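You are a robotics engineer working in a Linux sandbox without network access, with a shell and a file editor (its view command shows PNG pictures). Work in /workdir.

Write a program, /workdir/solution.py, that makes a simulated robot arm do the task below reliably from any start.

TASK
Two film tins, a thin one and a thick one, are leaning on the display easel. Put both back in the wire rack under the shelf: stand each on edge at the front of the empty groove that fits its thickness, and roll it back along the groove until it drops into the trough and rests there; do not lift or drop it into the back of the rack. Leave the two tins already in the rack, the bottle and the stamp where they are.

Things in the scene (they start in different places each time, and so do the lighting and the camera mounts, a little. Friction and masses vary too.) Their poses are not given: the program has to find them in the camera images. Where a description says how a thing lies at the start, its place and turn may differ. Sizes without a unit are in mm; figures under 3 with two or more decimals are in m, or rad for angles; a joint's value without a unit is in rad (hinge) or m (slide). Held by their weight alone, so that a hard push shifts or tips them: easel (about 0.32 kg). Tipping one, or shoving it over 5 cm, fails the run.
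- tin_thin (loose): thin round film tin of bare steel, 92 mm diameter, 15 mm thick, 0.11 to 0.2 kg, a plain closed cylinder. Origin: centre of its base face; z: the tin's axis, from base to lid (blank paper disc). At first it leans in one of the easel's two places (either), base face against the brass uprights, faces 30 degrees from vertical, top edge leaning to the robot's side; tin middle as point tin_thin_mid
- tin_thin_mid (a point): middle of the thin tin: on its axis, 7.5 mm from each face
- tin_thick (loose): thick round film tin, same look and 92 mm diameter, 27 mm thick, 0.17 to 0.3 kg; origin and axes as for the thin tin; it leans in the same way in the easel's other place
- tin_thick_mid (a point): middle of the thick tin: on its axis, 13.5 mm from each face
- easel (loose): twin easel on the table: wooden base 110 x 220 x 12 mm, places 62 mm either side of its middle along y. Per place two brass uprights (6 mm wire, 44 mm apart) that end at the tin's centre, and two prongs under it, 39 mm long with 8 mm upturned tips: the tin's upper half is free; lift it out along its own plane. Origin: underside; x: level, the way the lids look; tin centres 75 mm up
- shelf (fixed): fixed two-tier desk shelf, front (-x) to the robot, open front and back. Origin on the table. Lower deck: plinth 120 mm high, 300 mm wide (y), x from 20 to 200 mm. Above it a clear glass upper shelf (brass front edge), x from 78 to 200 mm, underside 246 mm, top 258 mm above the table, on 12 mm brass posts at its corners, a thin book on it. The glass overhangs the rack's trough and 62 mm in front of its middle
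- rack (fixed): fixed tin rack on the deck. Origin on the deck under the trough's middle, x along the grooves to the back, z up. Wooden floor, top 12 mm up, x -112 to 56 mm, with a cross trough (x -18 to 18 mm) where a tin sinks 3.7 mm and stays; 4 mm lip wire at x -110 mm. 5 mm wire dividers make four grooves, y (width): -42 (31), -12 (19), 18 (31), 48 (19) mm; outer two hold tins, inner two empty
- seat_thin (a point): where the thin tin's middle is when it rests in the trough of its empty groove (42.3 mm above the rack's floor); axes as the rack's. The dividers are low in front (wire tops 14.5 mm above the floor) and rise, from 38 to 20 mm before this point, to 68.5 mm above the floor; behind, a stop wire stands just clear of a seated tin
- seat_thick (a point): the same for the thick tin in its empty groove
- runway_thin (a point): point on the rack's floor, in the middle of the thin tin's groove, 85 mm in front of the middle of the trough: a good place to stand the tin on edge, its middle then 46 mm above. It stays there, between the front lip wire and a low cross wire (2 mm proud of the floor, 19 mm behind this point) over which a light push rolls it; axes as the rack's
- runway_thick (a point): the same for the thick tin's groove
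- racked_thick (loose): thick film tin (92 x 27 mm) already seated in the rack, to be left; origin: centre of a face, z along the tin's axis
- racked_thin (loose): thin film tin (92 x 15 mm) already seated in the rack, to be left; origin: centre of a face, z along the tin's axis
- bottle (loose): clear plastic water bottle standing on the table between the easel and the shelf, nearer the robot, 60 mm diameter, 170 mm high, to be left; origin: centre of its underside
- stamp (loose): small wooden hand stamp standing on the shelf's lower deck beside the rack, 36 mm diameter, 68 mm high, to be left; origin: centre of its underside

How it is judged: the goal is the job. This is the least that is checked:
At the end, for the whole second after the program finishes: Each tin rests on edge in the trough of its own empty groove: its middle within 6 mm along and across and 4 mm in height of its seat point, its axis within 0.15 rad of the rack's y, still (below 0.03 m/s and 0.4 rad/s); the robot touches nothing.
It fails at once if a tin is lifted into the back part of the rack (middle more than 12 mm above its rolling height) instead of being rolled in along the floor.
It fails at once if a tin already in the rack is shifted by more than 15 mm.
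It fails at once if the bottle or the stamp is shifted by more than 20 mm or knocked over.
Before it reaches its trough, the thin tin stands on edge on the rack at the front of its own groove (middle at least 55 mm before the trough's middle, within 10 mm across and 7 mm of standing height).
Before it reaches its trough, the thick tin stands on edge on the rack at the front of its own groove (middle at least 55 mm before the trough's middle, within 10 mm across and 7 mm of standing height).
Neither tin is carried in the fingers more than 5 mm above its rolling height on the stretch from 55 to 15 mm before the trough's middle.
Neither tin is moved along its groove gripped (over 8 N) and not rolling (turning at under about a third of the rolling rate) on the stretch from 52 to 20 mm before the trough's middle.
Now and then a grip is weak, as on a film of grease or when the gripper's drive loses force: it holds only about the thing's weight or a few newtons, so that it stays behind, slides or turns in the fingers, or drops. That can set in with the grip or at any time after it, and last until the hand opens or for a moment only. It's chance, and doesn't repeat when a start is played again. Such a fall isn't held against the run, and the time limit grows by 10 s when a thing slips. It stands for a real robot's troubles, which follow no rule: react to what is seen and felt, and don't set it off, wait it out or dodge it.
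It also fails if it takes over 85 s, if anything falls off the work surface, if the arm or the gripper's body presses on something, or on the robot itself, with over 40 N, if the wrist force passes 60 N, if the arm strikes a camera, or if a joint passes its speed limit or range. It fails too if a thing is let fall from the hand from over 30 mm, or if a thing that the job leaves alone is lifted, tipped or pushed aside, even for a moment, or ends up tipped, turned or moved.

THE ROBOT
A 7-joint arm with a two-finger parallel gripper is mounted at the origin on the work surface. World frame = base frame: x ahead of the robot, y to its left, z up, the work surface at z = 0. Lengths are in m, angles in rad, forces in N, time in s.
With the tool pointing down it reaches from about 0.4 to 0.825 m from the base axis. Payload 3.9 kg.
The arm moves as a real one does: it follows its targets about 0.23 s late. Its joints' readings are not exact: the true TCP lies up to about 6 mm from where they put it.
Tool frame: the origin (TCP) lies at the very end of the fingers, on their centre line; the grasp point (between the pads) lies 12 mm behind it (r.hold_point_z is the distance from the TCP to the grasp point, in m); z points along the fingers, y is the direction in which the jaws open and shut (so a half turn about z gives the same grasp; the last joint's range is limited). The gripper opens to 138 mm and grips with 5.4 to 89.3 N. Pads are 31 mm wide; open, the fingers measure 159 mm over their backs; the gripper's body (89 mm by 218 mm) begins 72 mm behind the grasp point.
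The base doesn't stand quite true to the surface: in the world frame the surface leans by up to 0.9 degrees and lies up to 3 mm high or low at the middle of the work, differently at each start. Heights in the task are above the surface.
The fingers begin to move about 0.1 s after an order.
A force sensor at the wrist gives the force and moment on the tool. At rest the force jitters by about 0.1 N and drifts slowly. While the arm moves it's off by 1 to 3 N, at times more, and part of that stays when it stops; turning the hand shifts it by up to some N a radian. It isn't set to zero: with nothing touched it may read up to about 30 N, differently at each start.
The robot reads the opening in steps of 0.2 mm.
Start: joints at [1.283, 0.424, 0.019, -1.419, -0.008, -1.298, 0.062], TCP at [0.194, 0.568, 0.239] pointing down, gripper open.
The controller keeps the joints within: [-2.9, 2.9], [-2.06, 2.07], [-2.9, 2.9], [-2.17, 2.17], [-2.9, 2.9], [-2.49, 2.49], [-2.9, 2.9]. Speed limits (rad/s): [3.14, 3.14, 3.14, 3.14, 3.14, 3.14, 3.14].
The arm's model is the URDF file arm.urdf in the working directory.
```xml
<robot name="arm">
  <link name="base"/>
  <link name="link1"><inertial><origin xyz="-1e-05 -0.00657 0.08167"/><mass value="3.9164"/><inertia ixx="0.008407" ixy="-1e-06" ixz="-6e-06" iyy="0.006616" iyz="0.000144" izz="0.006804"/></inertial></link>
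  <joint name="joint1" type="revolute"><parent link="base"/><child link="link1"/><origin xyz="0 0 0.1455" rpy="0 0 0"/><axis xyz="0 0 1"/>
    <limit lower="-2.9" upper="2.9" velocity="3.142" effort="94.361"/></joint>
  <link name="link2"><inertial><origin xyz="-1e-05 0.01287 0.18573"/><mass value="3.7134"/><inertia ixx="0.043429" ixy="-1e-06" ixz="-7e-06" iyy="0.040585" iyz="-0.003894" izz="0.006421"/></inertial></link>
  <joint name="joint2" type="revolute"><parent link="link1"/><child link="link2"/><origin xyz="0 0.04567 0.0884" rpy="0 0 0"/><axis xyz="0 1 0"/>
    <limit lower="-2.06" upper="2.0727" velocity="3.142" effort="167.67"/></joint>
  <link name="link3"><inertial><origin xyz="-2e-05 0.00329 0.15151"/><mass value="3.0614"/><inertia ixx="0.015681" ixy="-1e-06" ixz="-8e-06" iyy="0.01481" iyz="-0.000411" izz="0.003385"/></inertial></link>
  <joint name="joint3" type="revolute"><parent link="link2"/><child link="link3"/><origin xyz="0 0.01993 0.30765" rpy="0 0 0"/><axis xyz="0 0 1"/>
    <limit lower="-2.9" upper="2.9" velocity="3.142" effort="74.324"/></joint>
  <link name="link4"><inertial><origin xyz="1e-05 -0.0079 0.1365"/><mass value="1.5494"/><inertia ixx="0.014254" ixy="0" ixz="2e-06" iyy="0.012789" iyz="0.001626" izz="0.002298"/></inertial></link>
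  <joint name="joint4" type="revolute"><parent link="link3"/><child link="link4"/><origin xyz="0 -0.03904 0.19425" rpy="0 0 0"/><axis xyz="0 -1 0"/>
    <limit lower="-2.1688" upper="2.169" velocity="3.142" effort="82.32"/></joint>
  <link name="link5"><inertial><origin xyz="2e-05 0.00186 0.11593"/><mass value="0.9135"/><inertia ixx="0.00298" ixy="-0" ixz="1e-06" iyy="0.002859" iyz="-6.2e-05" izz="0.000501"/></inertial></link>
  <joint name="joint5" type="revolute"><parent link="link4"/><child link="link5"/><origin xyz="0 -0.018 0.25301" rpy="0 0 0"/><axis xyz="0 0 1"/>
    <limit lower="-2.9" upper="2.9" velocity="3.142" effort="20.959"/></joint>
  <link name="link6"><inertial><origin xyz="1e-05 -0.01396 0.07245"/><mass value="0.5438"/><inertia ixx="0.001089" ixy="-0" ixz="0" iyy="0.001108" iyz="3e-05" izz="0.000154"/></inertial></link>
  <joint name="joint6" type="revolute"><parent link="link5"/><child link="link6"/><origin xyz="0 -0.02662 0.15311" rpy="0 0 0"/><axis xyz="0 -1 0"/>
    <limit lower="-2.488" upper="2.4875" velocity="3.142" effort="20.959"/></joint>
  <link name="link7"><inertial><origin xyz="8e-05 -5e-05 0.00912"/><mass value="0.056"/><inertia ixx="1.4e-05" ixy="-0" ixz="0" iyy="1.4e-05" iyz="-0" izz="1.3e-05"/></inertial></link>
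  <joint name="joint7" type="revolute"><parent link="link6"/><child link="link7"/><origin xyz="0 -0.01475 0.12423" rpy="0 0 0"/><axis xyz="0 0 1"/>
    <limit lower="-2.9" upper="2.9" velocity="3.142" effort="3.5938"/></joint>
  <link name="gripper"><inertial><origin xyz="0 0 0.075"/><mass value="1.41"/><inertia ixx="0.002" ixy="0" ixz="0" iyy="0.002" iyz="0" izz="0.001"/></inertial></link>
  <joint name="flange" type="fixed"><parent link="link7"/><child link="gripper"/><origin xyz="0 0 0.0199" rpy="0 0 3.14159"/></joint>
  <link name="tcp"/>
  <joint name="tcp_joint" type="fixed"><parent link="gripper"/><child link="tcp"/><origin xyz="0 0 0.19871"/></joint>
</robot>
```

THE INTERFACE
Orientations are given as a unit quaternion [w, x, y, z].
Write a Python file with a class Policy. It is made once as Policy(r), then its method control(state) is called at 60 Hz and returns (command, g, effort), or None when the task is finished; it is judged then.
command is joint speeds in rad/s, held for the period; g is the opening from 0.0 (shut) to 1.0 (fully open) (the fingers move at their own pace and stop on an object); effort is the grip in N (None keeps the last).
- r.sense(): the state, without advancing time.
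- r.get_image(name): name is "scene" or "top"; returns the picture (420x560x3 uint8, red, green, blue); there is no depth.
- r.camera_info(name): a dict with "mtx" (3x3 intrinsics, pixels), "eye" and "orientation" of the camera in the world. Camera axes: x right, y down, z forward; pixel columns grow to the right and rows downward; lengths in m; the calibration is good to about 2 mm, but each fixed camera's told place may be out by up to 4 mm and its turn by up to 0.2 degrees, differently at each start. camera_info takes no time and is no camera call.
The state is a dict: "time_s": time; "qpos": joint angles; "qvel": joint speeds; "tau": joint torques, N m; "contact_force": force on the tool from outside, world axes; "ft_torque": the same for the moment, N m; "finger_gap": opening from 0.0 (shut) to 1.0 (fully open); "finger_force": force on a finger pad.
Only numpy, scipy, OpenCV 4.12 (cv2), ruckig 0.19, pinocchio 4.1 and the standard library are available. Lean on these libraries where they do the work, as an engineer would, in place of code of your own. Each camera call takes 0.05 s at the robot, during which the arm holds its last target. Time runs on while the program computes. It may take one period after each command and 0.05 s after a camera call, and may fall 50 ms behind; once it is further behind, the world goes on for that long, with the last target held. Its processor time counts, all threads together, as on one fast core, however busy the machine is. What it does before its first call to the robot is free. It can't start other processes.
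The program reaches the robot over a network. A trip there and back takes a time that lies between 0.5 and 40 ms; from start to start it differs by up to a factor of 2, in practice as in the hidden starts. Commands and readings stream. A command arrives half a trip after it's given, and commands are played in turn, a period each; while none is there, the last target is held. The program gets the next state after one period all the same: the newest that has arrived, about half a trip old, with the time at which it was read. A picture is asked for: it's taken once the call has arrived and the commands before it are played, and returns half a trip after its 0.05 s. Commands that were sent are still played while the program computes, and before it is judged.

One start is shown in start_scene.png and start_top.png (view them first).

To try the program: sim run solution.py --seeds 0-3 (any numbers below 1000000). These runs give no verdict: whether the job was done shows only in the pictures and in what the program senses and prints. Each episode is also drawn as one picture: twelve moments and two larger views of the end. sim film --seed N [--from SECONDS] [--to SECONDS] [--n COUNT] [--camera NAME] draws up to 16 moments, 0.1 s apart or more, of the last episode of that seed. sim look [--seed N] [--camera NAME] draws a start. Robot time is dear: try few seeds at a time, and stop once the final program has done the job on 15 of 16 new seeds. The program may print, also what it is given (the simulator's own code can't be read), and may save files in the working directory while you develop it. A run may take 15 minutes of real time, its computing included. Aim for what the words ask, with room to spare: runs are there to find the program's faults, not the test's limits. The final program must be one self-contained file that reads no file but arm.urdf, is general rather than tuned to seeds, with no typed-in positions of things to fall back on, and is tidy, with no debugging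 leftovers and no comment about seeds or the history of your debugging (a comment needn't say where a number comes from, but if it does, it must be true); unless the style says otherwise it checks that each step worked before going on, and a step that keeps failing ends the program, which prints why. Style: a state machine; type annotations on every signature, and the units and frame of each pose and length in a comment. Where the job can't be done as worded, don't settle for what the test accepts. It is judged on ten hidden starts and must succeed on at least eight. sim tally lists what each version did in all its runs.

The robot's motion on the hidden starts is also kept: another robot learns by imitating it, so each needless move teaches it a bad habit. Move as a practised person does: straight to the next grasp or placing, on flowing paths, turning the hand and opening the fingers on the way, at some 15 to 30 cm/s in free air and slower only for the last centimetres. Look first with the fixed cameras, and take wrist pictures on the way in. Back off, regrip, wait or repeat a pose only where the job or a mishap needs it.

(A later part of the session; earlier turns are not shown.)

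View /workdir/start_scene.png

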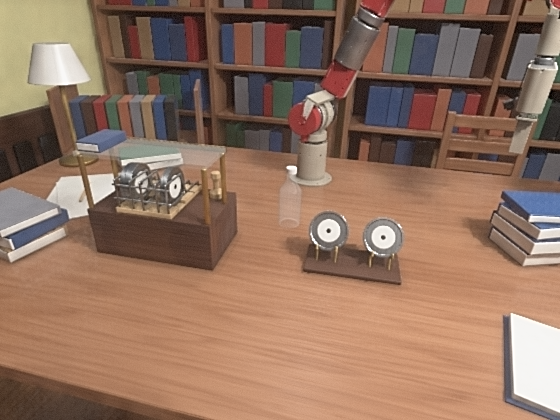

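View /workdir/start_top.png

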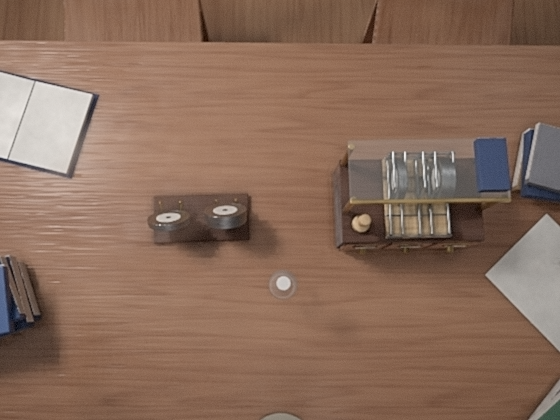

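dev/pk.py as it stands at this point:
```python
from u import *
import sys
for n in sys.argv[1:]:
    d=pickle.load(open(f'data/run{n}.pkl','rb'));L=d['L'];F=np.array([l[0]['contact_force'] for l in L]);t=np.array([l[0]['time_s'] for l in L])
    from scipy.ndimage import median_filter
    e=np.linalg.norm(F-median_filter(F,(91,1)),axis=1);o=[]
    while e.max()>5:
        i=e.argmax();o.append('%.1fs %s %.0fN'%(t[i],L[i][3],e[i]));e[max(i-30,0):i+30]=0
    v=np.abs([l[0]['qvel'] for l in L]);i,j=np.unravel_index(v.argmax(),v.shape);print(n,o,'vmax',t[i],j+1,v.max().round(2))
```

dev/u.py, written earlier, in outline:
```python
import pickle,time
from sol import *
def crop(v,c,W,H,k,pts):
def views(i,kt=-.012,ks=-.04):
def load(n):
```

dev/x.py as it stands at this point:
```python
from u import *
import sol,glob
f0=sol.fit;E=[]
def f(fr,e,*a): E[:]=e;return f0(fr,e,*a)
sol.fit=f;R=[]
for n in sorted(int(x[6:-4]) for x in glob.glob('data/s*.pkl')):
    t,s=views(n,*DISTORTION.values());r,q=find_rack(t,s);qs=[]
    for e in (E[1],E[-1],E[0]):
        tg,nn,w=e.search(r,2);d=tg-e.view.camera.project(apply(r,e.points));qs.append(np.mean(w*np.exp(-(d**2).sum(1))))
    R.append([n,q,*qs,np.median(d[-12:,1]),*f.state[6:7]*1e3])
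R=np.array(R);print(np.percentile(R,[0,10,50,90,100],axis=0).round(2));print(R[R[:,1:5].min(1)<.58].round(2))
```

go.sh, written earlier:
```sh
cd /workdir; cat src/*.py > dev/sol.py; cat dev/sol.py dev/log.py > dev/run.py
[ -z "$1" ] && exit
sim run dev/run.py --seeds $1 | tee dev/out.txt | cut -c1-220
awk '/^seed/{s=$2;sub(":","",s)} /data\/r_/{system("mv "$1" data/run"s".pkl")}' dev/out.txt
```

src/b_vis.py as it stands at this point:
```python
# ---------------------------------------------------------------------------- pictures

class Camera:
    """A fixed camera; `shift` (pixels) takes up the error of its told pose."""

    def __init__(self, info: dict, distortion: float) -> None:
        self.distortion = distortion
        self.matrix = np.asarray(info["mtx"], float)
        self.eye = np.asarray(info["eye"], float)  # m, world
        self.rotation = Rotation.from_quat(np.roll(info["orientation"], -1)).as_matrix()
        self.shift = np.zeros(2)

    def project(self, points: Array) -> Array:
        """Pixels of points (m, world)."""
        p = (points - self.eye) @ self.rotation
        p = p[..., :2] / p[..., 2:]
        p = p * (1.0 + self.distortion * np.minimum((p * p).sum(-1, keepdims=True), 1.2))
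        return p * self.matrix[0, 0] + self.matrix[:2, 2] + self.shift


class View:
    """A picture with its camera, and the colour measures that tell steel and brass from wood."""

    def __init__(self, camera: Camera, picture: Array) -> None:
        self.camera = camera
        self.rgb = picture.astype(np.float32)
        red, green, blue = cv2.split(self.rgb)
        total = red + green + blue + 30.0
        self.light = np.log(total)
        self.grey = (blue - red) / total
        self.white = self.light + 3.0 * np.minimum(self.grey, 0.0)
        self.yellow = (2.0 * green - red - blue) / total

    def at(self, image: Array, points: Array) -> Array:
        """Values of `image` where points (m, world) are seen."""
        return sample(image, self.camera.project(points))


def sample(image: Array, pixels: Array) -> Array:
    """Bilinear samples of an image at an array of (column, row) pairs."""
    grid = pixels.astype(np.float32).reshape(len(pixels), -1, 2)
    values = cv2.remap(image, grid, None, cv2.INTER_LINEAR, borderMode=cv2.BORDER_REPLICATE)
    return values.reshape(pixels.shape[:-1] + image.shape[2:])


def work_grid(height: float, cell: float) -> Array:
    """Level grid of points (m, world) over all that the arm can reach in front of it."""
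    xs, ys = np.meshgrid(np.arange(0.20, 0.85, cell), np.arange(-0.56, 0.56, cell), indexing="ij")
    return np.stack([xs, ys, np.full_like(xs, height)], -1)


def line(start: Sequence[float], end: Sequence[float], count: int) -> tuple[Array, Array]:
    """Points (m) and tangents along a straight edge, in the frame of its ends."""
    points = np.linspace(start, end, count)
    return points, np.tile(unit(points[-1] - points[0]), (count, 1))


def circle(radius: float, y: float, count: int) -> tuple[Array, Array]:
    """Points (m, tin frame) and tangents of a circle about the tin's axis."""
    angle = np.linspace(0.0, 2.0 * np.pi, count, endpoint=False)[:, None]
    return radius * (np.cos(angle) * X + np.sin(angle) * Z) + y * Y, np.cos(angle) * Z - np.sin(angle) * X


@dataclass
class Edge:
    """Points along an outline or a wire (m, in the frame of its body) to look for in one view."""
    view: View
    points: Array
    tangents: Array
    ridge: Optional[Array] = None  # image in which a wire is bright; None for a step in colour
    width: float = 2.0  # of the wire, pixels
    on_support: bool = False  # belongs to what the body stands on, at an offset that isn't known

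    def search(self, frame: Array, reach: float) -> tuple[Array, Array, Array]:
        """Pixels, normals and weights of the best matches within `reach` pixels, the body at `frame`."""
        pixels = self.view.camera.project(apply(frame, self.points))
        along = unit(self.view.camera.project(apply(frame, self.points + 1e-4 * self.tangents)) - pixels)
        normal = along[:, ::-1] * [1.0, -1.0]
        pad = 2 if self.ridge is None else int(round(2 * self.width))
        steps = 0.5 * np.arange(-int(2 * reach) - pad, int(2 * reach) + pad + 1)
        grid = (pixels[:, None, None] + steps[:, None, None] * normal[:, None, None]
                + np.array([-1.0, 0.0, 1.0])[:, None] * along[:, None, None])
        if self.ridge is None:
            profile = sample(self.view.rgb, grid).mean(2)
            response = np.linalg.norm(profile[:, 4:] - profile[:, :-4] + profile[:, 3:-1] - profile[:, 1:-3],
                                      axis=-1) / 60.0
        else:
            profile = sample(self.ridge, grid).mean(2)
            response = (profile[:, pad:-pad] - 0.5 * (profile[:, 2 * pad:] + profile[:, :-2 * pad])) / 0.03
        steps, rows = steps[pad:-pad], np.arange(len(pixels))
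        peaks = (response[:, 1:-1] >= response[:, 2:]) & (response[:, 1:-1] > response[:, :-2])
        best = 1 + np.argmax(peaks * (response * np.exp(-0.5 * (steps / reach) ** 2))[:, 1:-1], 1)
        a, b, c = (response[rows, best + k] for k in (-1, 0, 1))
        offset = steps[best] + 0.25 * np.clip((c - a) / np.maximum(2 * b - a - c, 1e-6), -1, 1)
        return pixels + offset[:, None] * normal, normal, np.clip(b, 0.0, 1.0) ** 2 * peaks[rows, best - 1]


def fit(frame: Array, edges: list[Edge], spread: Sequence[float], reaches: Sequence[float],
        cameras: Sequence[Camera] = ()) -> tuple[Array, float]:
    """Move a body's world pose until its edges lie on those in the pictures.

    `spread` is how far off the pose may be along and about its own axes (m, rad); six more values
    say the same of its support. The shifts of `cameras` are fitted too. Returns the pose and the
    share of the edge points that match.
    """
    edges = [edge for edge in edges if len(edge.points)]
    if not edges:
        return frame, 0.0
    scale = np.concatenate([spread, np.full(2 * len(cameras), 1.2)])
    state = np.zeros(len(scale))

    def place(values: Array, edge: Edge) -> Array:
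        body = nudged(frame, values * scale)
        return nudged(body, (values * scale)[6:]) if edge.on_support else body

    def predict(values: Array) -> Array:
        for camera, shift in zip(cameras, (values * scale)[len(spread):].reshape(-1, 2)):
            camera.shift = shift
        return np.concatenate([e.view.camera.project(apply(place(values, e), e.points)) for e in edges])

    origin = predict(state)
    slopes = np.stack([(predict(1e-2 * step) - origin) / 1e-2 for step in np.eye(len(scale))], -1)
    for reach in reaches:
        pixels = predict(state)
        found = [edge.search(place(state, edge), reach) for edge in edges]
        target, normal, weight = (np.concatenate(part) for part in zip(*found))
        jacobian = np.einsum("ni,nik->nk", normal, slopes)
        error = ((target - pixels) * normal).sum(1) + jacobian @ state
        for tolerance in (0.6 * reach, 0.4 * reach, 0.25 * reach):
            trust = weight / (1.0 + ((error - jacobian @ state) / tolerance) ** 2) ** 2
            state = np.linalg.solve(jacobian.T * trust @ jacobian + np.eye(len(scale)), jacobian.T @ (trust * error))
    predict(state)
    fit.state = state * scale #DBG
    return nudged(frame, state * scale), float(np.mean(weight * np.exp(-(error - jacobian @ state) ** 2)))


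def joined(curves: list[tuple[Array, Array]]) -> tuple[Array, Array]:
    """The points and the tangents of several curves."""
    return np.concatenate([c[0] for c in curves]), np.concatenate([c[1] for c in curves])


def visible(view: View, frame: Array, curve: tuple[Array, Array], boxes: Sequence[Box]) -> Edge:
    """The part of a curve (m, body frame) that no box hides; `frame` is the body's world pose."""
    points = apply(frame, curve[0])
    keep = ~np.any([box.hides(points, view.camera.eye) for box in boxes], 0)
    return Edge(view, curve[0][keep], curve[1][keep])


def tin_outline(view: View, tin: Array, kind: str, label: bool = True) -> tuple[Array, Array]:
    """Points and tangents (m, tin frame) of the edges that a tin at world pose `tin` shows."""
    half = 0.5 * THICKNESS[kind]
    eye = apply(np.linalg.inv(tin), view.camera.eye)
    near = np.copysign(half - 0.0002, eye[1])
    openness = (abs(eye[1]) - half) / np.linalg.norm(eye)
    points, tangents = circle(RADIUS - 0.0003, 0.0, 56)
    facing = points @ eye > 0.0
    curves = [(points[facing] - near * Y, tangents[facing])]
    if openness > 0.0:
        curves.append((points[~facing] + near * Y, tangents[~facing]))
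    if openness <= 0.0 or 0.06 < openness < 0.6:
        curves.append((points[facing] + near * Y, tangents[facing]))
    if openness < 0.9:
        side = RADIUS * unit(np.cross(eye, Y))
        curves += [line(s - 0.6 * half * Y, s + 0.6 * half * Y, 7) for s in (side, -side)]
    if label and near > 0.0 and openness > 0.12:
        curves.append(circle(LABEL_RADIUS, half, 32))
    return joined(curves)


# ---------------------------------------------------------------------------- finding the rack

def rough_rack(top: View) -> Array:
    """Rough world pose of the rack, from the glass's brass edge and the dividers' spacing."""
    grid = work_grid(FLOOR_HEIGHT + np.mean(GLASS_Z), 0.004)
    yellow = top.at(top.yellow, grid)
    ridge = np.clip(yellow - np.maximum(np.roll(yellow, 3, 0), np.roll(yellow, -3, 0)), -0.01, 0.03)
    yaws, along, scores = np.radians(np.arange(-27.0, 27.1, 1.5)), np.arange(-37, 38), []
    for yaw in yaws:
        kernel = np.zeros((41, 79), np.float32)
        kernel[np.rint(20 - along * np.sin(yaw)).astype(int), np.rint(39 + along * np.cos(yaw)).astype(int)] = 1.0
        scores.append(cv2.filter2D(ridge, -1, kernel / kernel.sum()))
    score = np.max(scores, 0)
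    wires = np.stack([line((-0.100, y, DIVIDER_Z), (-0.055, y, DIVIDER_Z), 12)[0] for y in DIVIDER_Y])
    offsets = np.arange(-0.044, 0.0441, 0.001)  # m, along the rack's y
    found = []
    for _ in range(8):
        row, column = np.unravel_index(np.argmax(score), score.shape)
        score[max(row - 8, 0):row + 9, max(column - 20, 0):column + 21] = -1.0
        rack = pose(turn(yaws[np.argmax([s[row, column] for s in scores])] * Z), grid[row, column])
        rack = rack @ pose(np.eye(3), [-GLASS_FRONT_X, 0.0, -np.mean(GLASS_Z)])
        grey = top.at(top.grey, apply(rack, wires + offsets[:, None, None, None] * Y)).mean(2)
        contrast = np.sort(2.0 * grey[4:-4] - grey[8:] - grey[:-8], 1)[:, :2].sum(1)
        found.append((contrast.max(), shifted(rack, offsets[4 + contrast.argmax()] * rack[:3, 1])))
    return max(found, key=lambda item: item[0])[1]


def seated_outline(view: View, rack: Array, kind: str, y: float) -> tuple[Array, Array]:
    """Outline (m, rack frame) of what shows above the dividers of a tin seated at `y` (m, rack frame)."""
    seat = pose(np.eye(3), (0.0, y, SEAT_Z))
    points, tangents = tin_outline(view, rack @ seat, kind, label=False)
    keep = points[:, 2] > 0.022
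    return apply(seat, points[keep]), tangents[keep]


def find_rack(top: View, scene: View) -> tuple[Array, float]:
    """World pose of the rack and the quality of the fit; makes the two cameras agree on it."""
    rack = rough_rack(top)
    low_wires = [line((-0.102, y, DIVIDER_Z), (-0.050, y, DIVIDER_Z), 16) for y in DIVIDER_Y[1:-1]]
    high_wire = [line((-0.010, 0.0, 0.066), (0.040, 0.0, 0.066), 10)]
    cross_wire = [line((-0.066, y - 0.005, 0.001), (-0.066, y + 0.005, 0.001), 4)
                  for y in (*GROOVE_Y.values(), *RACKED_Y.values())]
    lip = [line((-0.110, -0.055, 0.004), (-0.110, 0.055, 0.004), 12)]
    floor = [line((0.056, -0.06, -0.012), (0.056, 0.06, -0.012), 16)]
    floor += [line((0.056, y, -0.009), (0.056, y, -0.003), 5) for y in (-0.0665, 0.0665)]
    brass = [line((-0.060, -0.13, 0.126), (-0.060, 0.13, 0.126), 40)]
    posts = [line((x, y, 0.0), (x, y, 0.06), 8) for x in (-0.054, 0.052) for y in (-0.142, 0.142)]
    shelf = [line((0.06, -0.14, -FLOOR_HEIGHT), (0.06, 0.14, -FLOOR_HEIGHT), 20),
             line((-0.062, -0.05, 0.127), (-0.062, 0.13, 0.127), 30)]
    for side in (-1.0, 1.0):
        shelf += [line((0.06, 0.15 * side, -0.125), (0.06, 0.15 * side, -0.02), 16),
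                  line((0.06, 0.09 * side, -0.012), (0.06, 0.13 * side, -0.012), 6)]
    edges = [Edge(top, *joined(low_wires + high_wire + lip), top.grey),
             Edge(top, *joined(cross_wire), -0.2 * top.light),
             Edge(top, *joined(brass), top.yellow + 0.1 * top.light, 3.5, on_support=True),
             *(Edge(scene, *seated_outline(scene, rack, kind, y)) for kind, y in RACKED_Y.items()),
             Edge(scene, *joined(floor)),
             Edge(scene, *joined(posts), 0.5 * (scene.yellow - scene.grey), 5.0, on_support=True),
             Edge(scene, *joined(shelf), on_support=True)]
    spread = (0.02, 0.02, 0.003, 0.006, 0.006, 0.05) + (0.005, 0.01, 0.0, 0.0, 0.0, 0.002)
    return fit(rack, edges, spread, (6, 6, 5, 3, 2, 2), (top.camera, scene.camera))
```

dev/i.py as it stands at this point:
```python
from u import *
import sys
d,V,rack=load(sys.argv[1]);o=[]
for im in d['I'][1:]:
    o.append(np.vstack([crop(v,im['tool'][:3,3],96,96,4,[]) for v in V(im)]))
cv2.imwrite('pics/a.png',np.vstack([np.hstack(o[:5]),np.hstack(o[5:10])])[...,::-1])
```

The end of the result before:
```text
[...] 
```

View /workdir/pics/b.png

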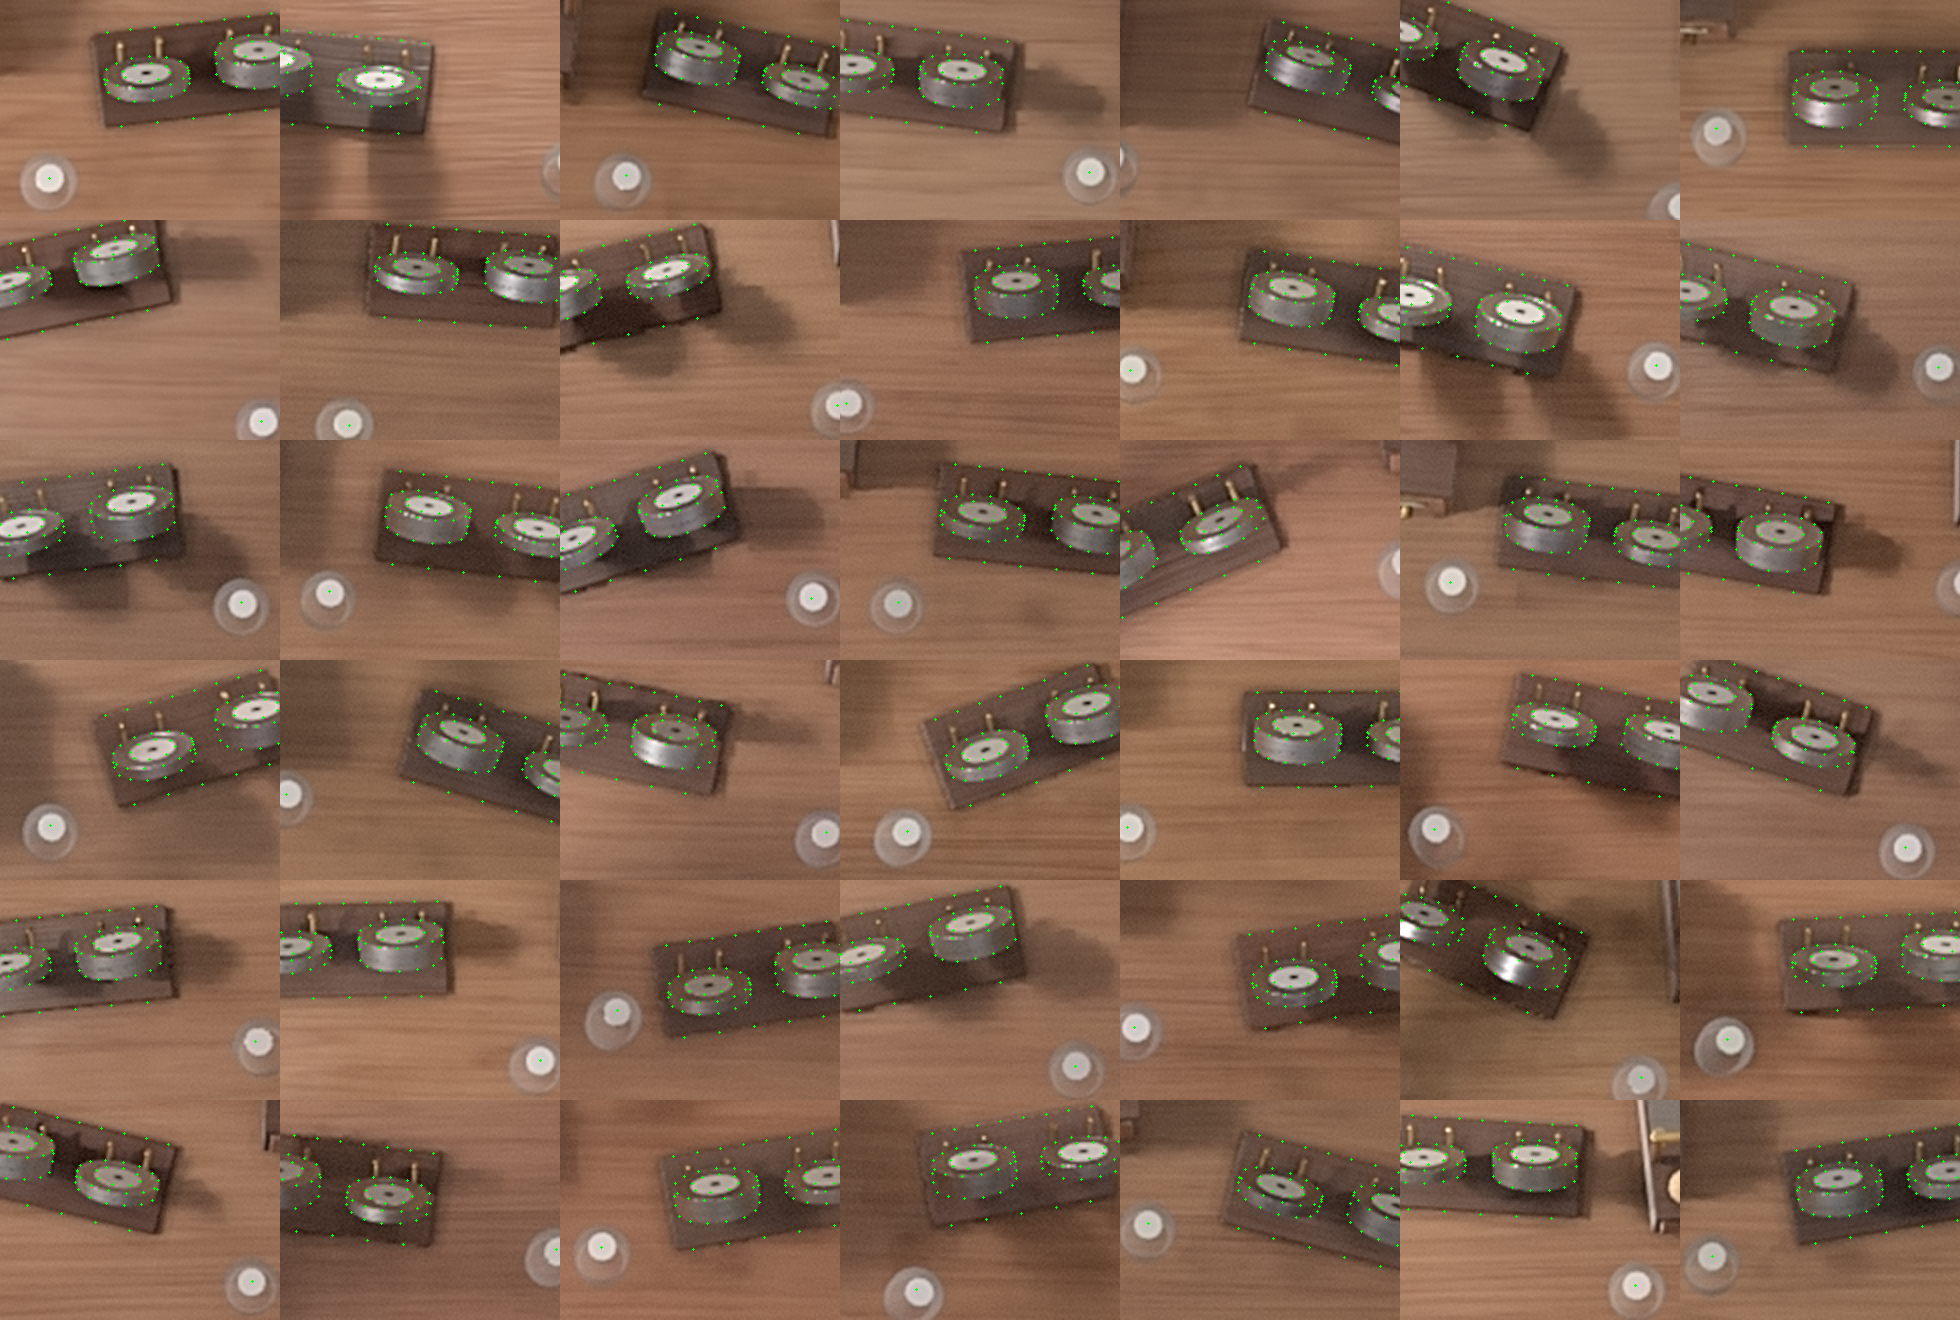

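```bash
cd /workdir; sed -i 's/(-0.110, -0.055, 0.004), (-0.110, 0.055, 0.004)/(-0.110, -0.055, 0.002), (-0.110, 0.055, 0.002)/' src/b_vis.py; for s in 103 105 22 38; do sh dev/go.sh $s-$s | grep -v 'route\|printed\|1 run'; done; python3 dev/pk.py 103 105 22 38
```

```text
seed 103: ran (26.87 s, 0.5 s of it while the program computed)
  : {'wrist_N': 8.39, 'joint_speed': 0.49}
    survey 0.80 0.66 [ 0.6086 -0.1626  0.1292] [ 0.5559  0.1675 -0.0002] [ 0.402 -0.002  0.17 ]
    swing 0.0 0.05
    seen [-4.   3.6  3. ] 0.49
    touch [-1.1417 -0.3326  1.0282] [-0.887   0.1873  3.4492]
    groove [ 0.541 -0.085  0.313 -0.068  0.313 -0.022]
    groove [ 0.175 -0.085  0.419 -0.045  0.417 -0.02 ]
    seat 0 [0.21 0.16 0.7 ]
    easel 0.6716507049903462 0.0 0.0
    swing -14.999999999999998 0.05
    seen [-6.   3.6  3. ] 0.49
    touch [ 0.3602 -0.2645 -0.0378] [-0.5404 -0.2439  4.0129]
    groove [ 0.516 -0.085  0.361 -0.047  0.37  -0.026]
    groove [ 0.278 -0.085  0.399 -0.045  0.432 -0.02 ]
    seat 0 [0.16 0.17 0.81]
    Both tins rest in the trough.
seed 105: ran (30.66 s, 0.55 s of it while the program computed)
  : {'wrist_N': 5.29, 'joint_speed': 0.5}
    survey 0.80 0.66 [0.6164 0.2013 0.1345] [ 0.5209 -0.1834  0.0021] [0.42  0.016 0.17 ]
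    swing 0.0 0.05
    The thin tin slipped from the fingers in CARRY.
    5.7 SEARCH
    groove [ 0.302 -0.085  0.229 -0.067  0.259 -0.029]
    seat -2 [0.96 1.02 1.18]
    on easel 0.7346967217529019 [ 0.5207 -0.2473  0.0758] [0.8523 0.1504 0.5009]
    groove [ 0.187 -0.085  0.142 -0.068  0.17  -0.024]
    seat -2 [0.95 1.01 1.19]
    on easel 0.7216958270201259 [ 0.5203 -0.2475  0.0756] [0.8535 0.1454 0.5004]
    swing 0.0 0.05
    seen [-5.  -0.8  7. ] 0.6
    touch [-0.312   0.0625 -0.1108] [-1.0043 -0.913   3.1065]
    groove [ 0.518 -0.085  0.422 -0.052  0.386 -0.029]
    groove [ 0.118 -0.085  0.343 -0.047  0.477 -0.023]
    seat 0 [0.1  0.12 0.65]
    easel 0.7045744015990414 0.0 0.0
    swing 5.0 0.05
    seen [-3.  -0.8  7. ] 0.58
    touch [0.4277 0.6579 0.2292] [-0.3885 -0.7345  3.5124]
    groove [ 0.539 -0.085  0.419 -0.069  0.37  -0.027]
    groove [ 0.182 -0.085  0.429 -0.045  0.481 -0.022]
    seat 0 [0.11 0.14 0.61]
    Both tins rest in the trough.
seed 22: ran (26.96 s, 0.56 s of it while the program computed)
  : {'wrist_N': 4.96, 'joint_speed': 0.48}
    survey 0.70 0.70 [ 0.6546 -0.1227  0.1316] [0.4444 0.2578 0.0002] [ 0.408 -0.002  0.17 ]
    swing -20.0 0.05
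    seen [-4.   1.2  0. ] 0.44
    touch [ 3.2598 -0.5758 -2.3185] [-0.731   0.8648  3.87  ]
    groove [ 0.497 -0.085  0.374 -0.069  0.342 -0.044]
    groove [ 0.232 -0.085  0.299 -0.045  0.373 -0.02 ]
    seat 0 [0.13 0.14 0.67]
    easel 0.716895474119208 0.0 0.0
    tight 0.025
    seen [-2.   0.4 -1. ] 0.46
    touch [ 3.5538 -0.4149 -3.1263] [-0.3002  0.2207  3.4053]
    groove [ 0.499 -0.085  0.382 -0.052  0.338 -0.043]
    groove [ 0.174 -0.085  0.442 -0.045  0.43  -0.024]
    seat 0 [0.22 0.17 0.65]
    Both tins rest in the trough.
seed 38: ran (28.52 s, 0.51 s of it while the program computed)
  : {'wrist_N': 5.32, 'joint_speed': 0.51}
    survey 0.76 0.62 [0.5978 0.1855 0.1318] [ 0.5158 -0.2375  0.0019] [ 0.406 -0.05   0.17 ]
    swing 0.0 0.05
    seen [-10.   -0.8   0. ] 0.56
    touch [ 1.4122  0.2139 -1.9925] [-2.1746 -0.342   3.9588]
    groove [ 0.614 -0.085  0.456 -0.051  0.437 -0.023]
    groove [ 0.412 -0.085  0.503 -0.046  0.544 -0.02 ]
    seat 0 [0.09 0.11 0.58]
    easel 0.6288416840692811 0.0 0.0
    swing 5.0 0.04756122639287953
    seen [-1. -2.  4.] 0.53
    touch [ 0.2286 -0.0368 -0.6052] [-1.3429 -0.7779  3.3737]
    groove [ 0.567 -0.085  0.439 -0.053  0.385 -0.02 ]
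    groove [ 0.086 -0.085  0.399 -0.045  0.636 -0.02 ]
    seat 0 [0.12 0.13 0.54]
    Both tins rest in the trough.
103 ['16.0s CARRY 10N', '9.1s STAND 7N', '21.1s STAND 7N', '17.8s CARRY 6N', '3.7s PICK 5N'] vmax 17.7833 1 1.53
105 ['22.1s CARRY 7N', '24.9s STAND 7N', '17.6s PICK 7N', '6.8s PICK 6N', '10.4s CARRY 6N', '13.3s STAND 5N'] vmax 21.2333 5 1.52
22 ['3.1s PICK 7N', '14.5s PICK 6N', '21.2s STAND 6N', '8.7s STAND 6N', '3.9s CARRY 5N'] vmax 17.575 1 1.48
38 ['10.5s STAND 7N', '22.4s STAND 7N', '5.1s PICK 7N', '15.1s PICK 6N', '19.7s CARRY 5N'] vmax 16.1583 5 1.61
```

```bash
cd /workdir; grep -v '#DBG' dev/sol.py > solution.py; awk 'length>120' solution.py; grep -c 'DBG\|fit.state\|seed' solution.py; md5sum solution.py
rm -f dev/final.txt; for s in 200-203 204-207 208-211 212-215; do sim run solution.py --seeds $s >> dev/final.txt; [ $(grep -ci 'stopped' dev/final.txt) -ge 2 ] && break; done; sed "s,peaks.*limit),," dev/final.txt | grep -v 'printed\|drawn'
```

```text
0
ef7fe07d613fa524f09cfd592a1f4961  solution.py
seed 200: ran (26.68 s, 0.51 s of it while the program computed)
  : {'wrist_N': 8.81, 'joint_speed': 0.47}
    Both tins rest in the trough.
seed 201: ran (27.87 s, 0.57 s of it while the program computed)
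  : {'wrist_N': 5.16, 'joint_speed': 0.46}
    Both tins rest in the trough.
seed 202: ran (31.7 s, 0.61 s of it while the program computed)
  : {'wrist_N': 10.81, 'joint_speed': 0.5}
    The thin tin slipped from the fingers in CARRY.
    Both tins rest in the trough.
seed 203: ran (28.18 s, 0.53 s of it while the program computed)
  : {'wrist_N': 6.28, 'joint_speed': 0.45}
    Both tins rest in the trough.
4 run
seed 204: ran (28.22 s, 0.62 s of it while the program computed)
  : {'wrist_N': 5.54, 'joint_speed': 0.46}
    Both tins rest in the trough.
seed 205: ran (28.83 s, 0.58 s of it while the program computed)
  : {'wrist_N': 8.89, 'joint_speed': 0.54}
    Both tins rest in the trough.
seed 206: ran (31.67 s, 0.61 s of it while the program computed)
  : {'wrist_N': 5.03, 'joint_speed': 0.45}
    The thick tin slipped from the fingers in CARRY.
    Both tins rest in the trough.
seed 207: ran (27.52 s, 0.57 s of it while the program computed)
  : {'wrist_N': 10.39, 'joint_speed': 0.46}
    Both tins rest in the trough.
4 run
seed 208: ran (26.37 s, 0.48 s of it while the program computed)
  : {'wrist_N': 4.95, 'joint_speed': 0.44}
    Both tins rest in the trough.
seed 209: ran (26.66 s, 0.52 s of it while the program computed)
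  : {'wrist_N': 4.96, 'joint_speed': 0.44}
    Both tins rest in the trough.
seed 210: ran (28.46 s, 0.6 s of it while the program computed)
  : {'wrist_N': 6.87, 'joint_speed': 0.46}
    Both tins rest in the trough.
seed 211: ran (28.15 s, 0.53 s of it while the program computed)
  : {'wrist_N': 6.97, 'joint_speed': 0.52}
    Both tins rest in the trough.
4 run
seed 212: ran (28.22 s, 0.67 s of it while the program computed)
  : {'wrist_N': 6.95, 'joint_speed': 0.45}
    Both tins rest in the trough.
seed 213: ran (27.41 s, 0.49 s of it while the program computed)
  : {'wrist_N': 10.19, 'joint_speed': 0.47}
    Both tins rest in the trough.
seed 214: ran (27.15 s, 0.58 s of it while the program computed)
  : {'wrist_N': 4.19, 'joint_speed': 0.46}
    Both tins rest in the trough.
seed 215: ran (26.93 s, 0.47 s of it while the program computed)
  : {'wrist_N': 5.13, 'joint_speed': 0.46}
    Both tins rest in the trough.
4 run
```

```bash
cd /workdir; python3 - <<'E'
import re,cv2,numpy as np
F=re.findall(r'picture: (\S+)',open('dev/final.txt').read());o=[]
for f in F:
    im=cv2.imread(f)[795:1015,650:1140].copy();cv2.putText(im,f[-7:-4],(5,212),0,.6,(255,255,255),2);o.append(im)
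cv2.imwrite('pics/a.png',np.vstack([np.hstack(o[i:i+4]) for i in range(0,16,4)]))
E
sim film --seed 202 --from 3 --to 18 --n 16 --camera scene | tee dev/o; cp $(awk '{print $NF}' dev/o) pics/b.png; sim tally | tail -8; md5sum solution.py
```

View /workdir/pics/a.png

View /workdir/pics/b.png

```text
picture: /workdir/pics/part_1_202.png
version 8, dev/run.py: 3 runs, on seeds 2-4; peak wrist force 18 N, highest fall 103 mm, largest shift of a thing to be left alone 23 mm
version 9, dev/run.py: 1 runs, on seeds 2; peak wrist force 12 N, highest fall 63 mm, largest shift of a thing to be left alone 4 mm
version 10, dev/run.py: 3 runs, on seeds 13-15; peak wrist force 8 N, highest fall 0 mm, largest shift of a thing to be left alone 13 mm
version 11, solution.py: 8 runs, on seeds 100-107; peak wrist force 13 N, highest fall 0 mm, largest shift of a thing to be left alone 7 mm
version 12, dev/run.py: 2 runs, on seeds 103,105; peak wrist force 13 N, highest fall 0 mm, largest shift of a thing to be left alone 2 mm
version 13, dev/cap.py: 24 runs, on seeds 20-43; peak wrist force 3 N, highest fall 0 mm, largest shift of a thing to be left alone 0 mm
version 14, dev/run.py: 4 runs, on seeds 22,38,103,105; peak wrist force 8 N, highest fall 0 mm, largest shift of a thing to be left alone 14 mm
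version 15, solution.py as it stands: 16 runs, on seeds 200-215; peak wrist force 11 N, highest fall 0 mm, largest shift of a thing to be left alone 18 mm
ef7fe07d613fa524f09cfd592a1f4961  solution.py
```

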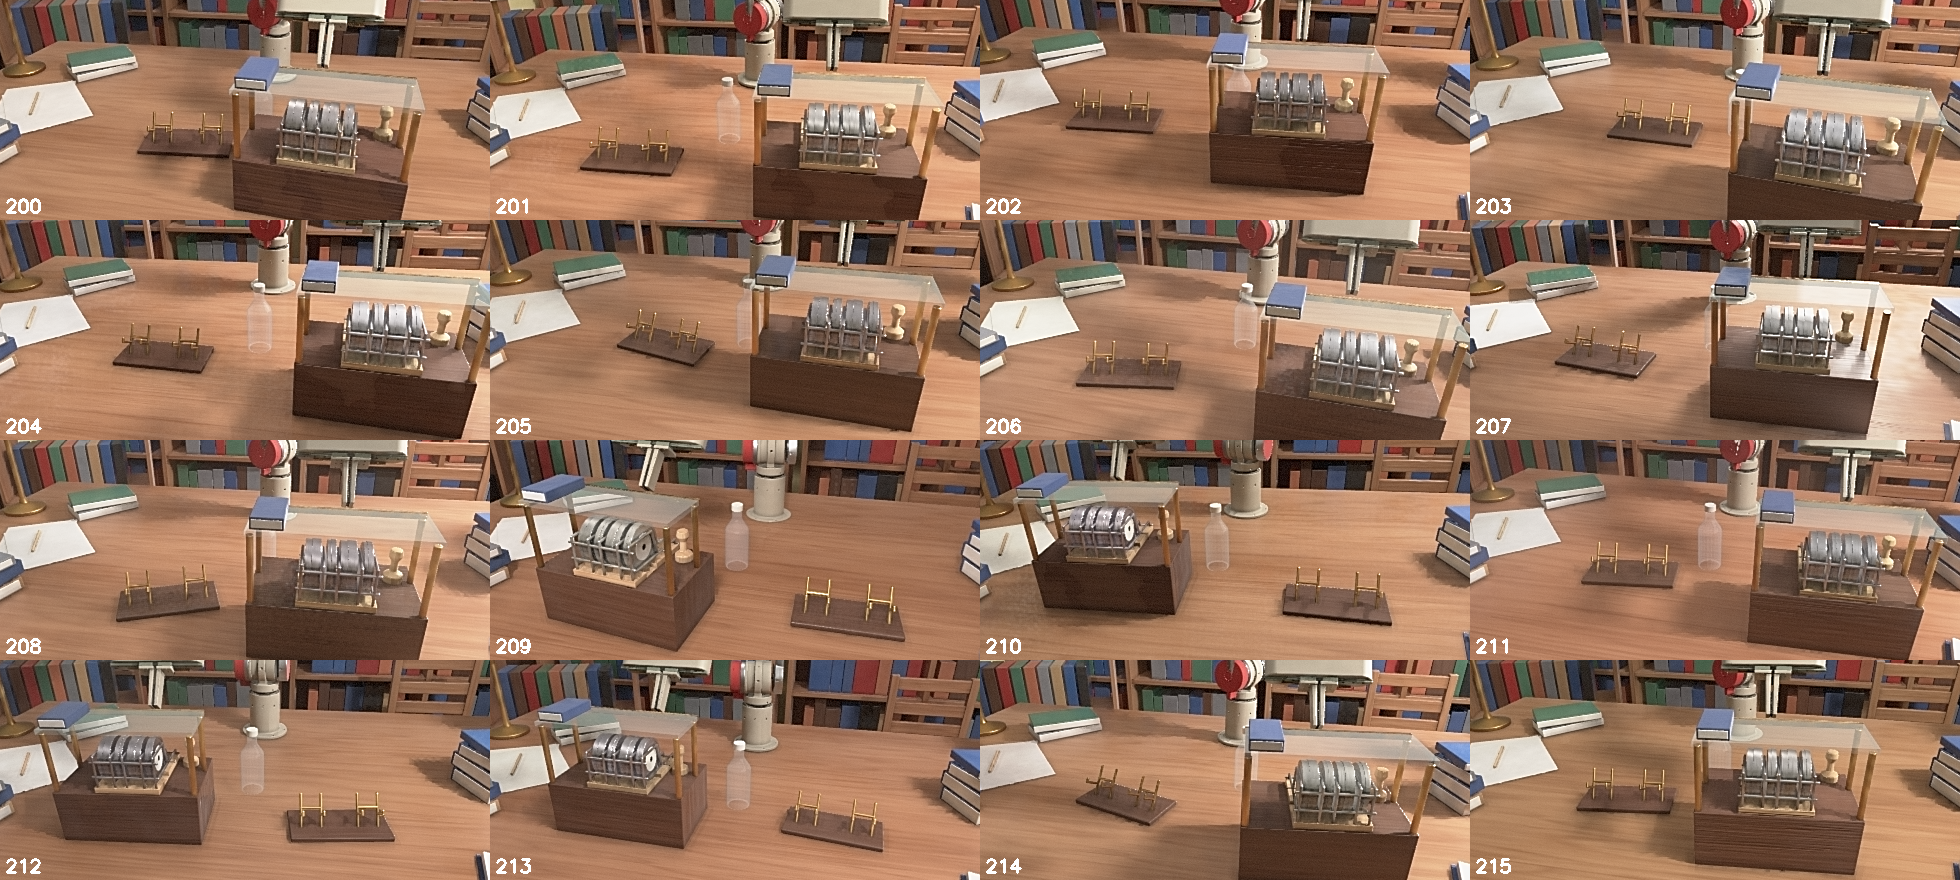

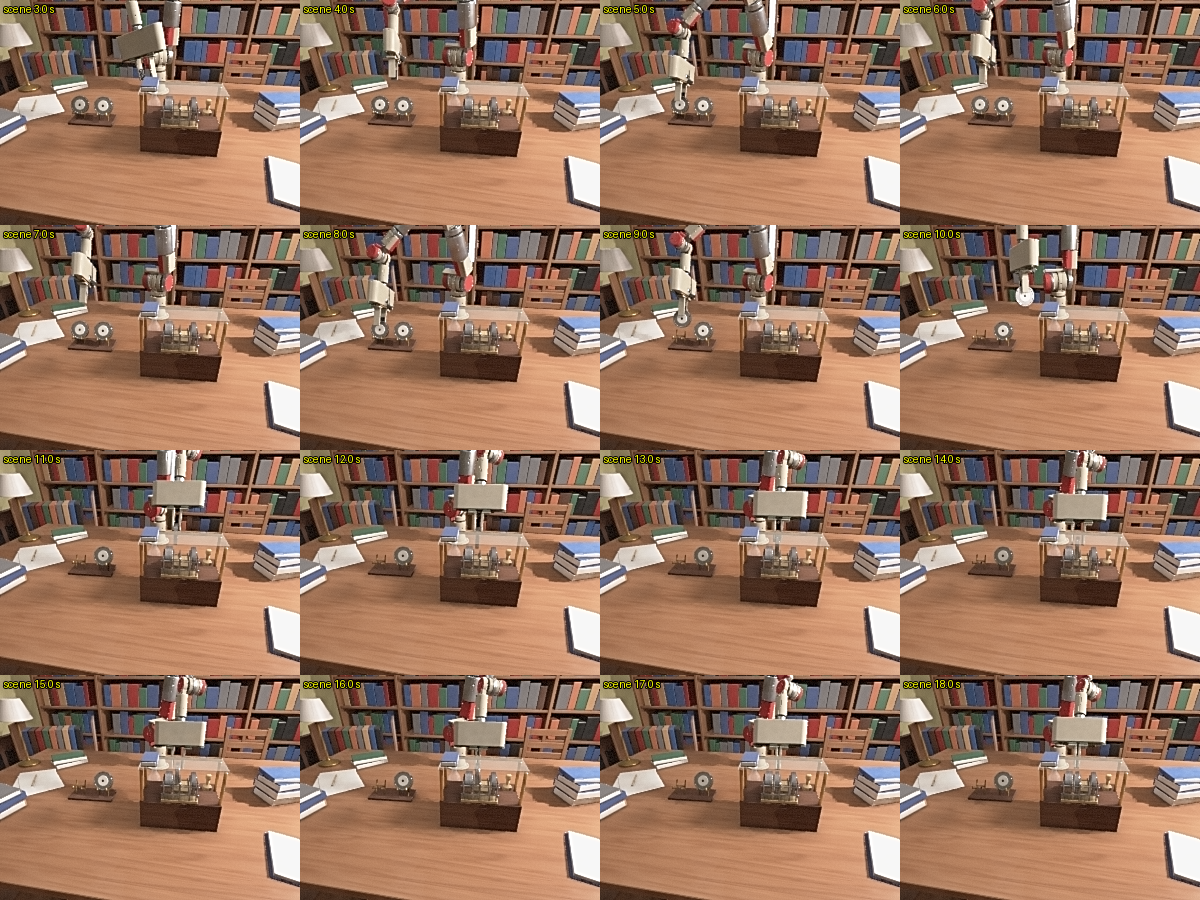

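```bash
cd /workdir; sim tally | cut -c1-190|head -8; cat > dev/x.py <<'E'
from u import *
o=[]
for n in (13,14,15,22,38,103,105):
    d,V,rack=load(n);A=V(d['I'][0]);e=d['I'][-1]['easel'];c=(e[:3,3]*.62+np.array([.4,0,.17])*.38)
    mid=[i for i in d['I'] if i['state']=='CHECK'][1]
    o.append(np.hstack([crop(V(i)[0],c,190,130,2,apply(d['I'][1]['easel'],[[x,y,.012] for x in(-.055,.055) for y in np.linspace(-.11,.11,9)])) for i in (d['I'][0],mid,d['I'][-1])]))
cv2.imwrite('pics/a.png',np.vstack(o)[...,::-1])
E
python3 dev/x.py
```

View /workdir/pics/a.png

```text
versions 1-3: 14 runs
version 4, dev/run.py: 3 runs, on seeds 4-6; peak wrist force 6 N, highest fall 0 mm, largest shift of a thing to be left alone 7 mm
version 5, dev/run.py: 8 runs, on seeds 7-14; peak wrist force 16 N, highest fall 0 mm, largest shift of a thing to be left alone 11 mm
version 6, dev/run.py: 2 runs, on seeds 0-1; peak wrist force 7 N, highest fall 122 mm, largest shift of a thing to be left alone 29 mm
version 7, dev/run.py: 3 runs, on seeds 1-3; peak wrist force 14 N, highest fall 118 mm, largest shift of a thing to be left alone 22 mm
version 8, dev/run.py: 3 runs, on seeds 2-4; peak wrist force 18 N, highest fall 103 mm, largest shift of a thing to be left alone 23 mm
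version 9, dev/run.py: 1 runs, on seeds 2; peak wrist force 12 N, highest fall 63 mm, largest shift of a thing to be left alone 4 mm
version 10, dev/run.py: 3 runs, on seeds 13-15; peak wrist force 8 N, highest fall 0 mm, largest shift of a thing to be left alone 13 mm
```

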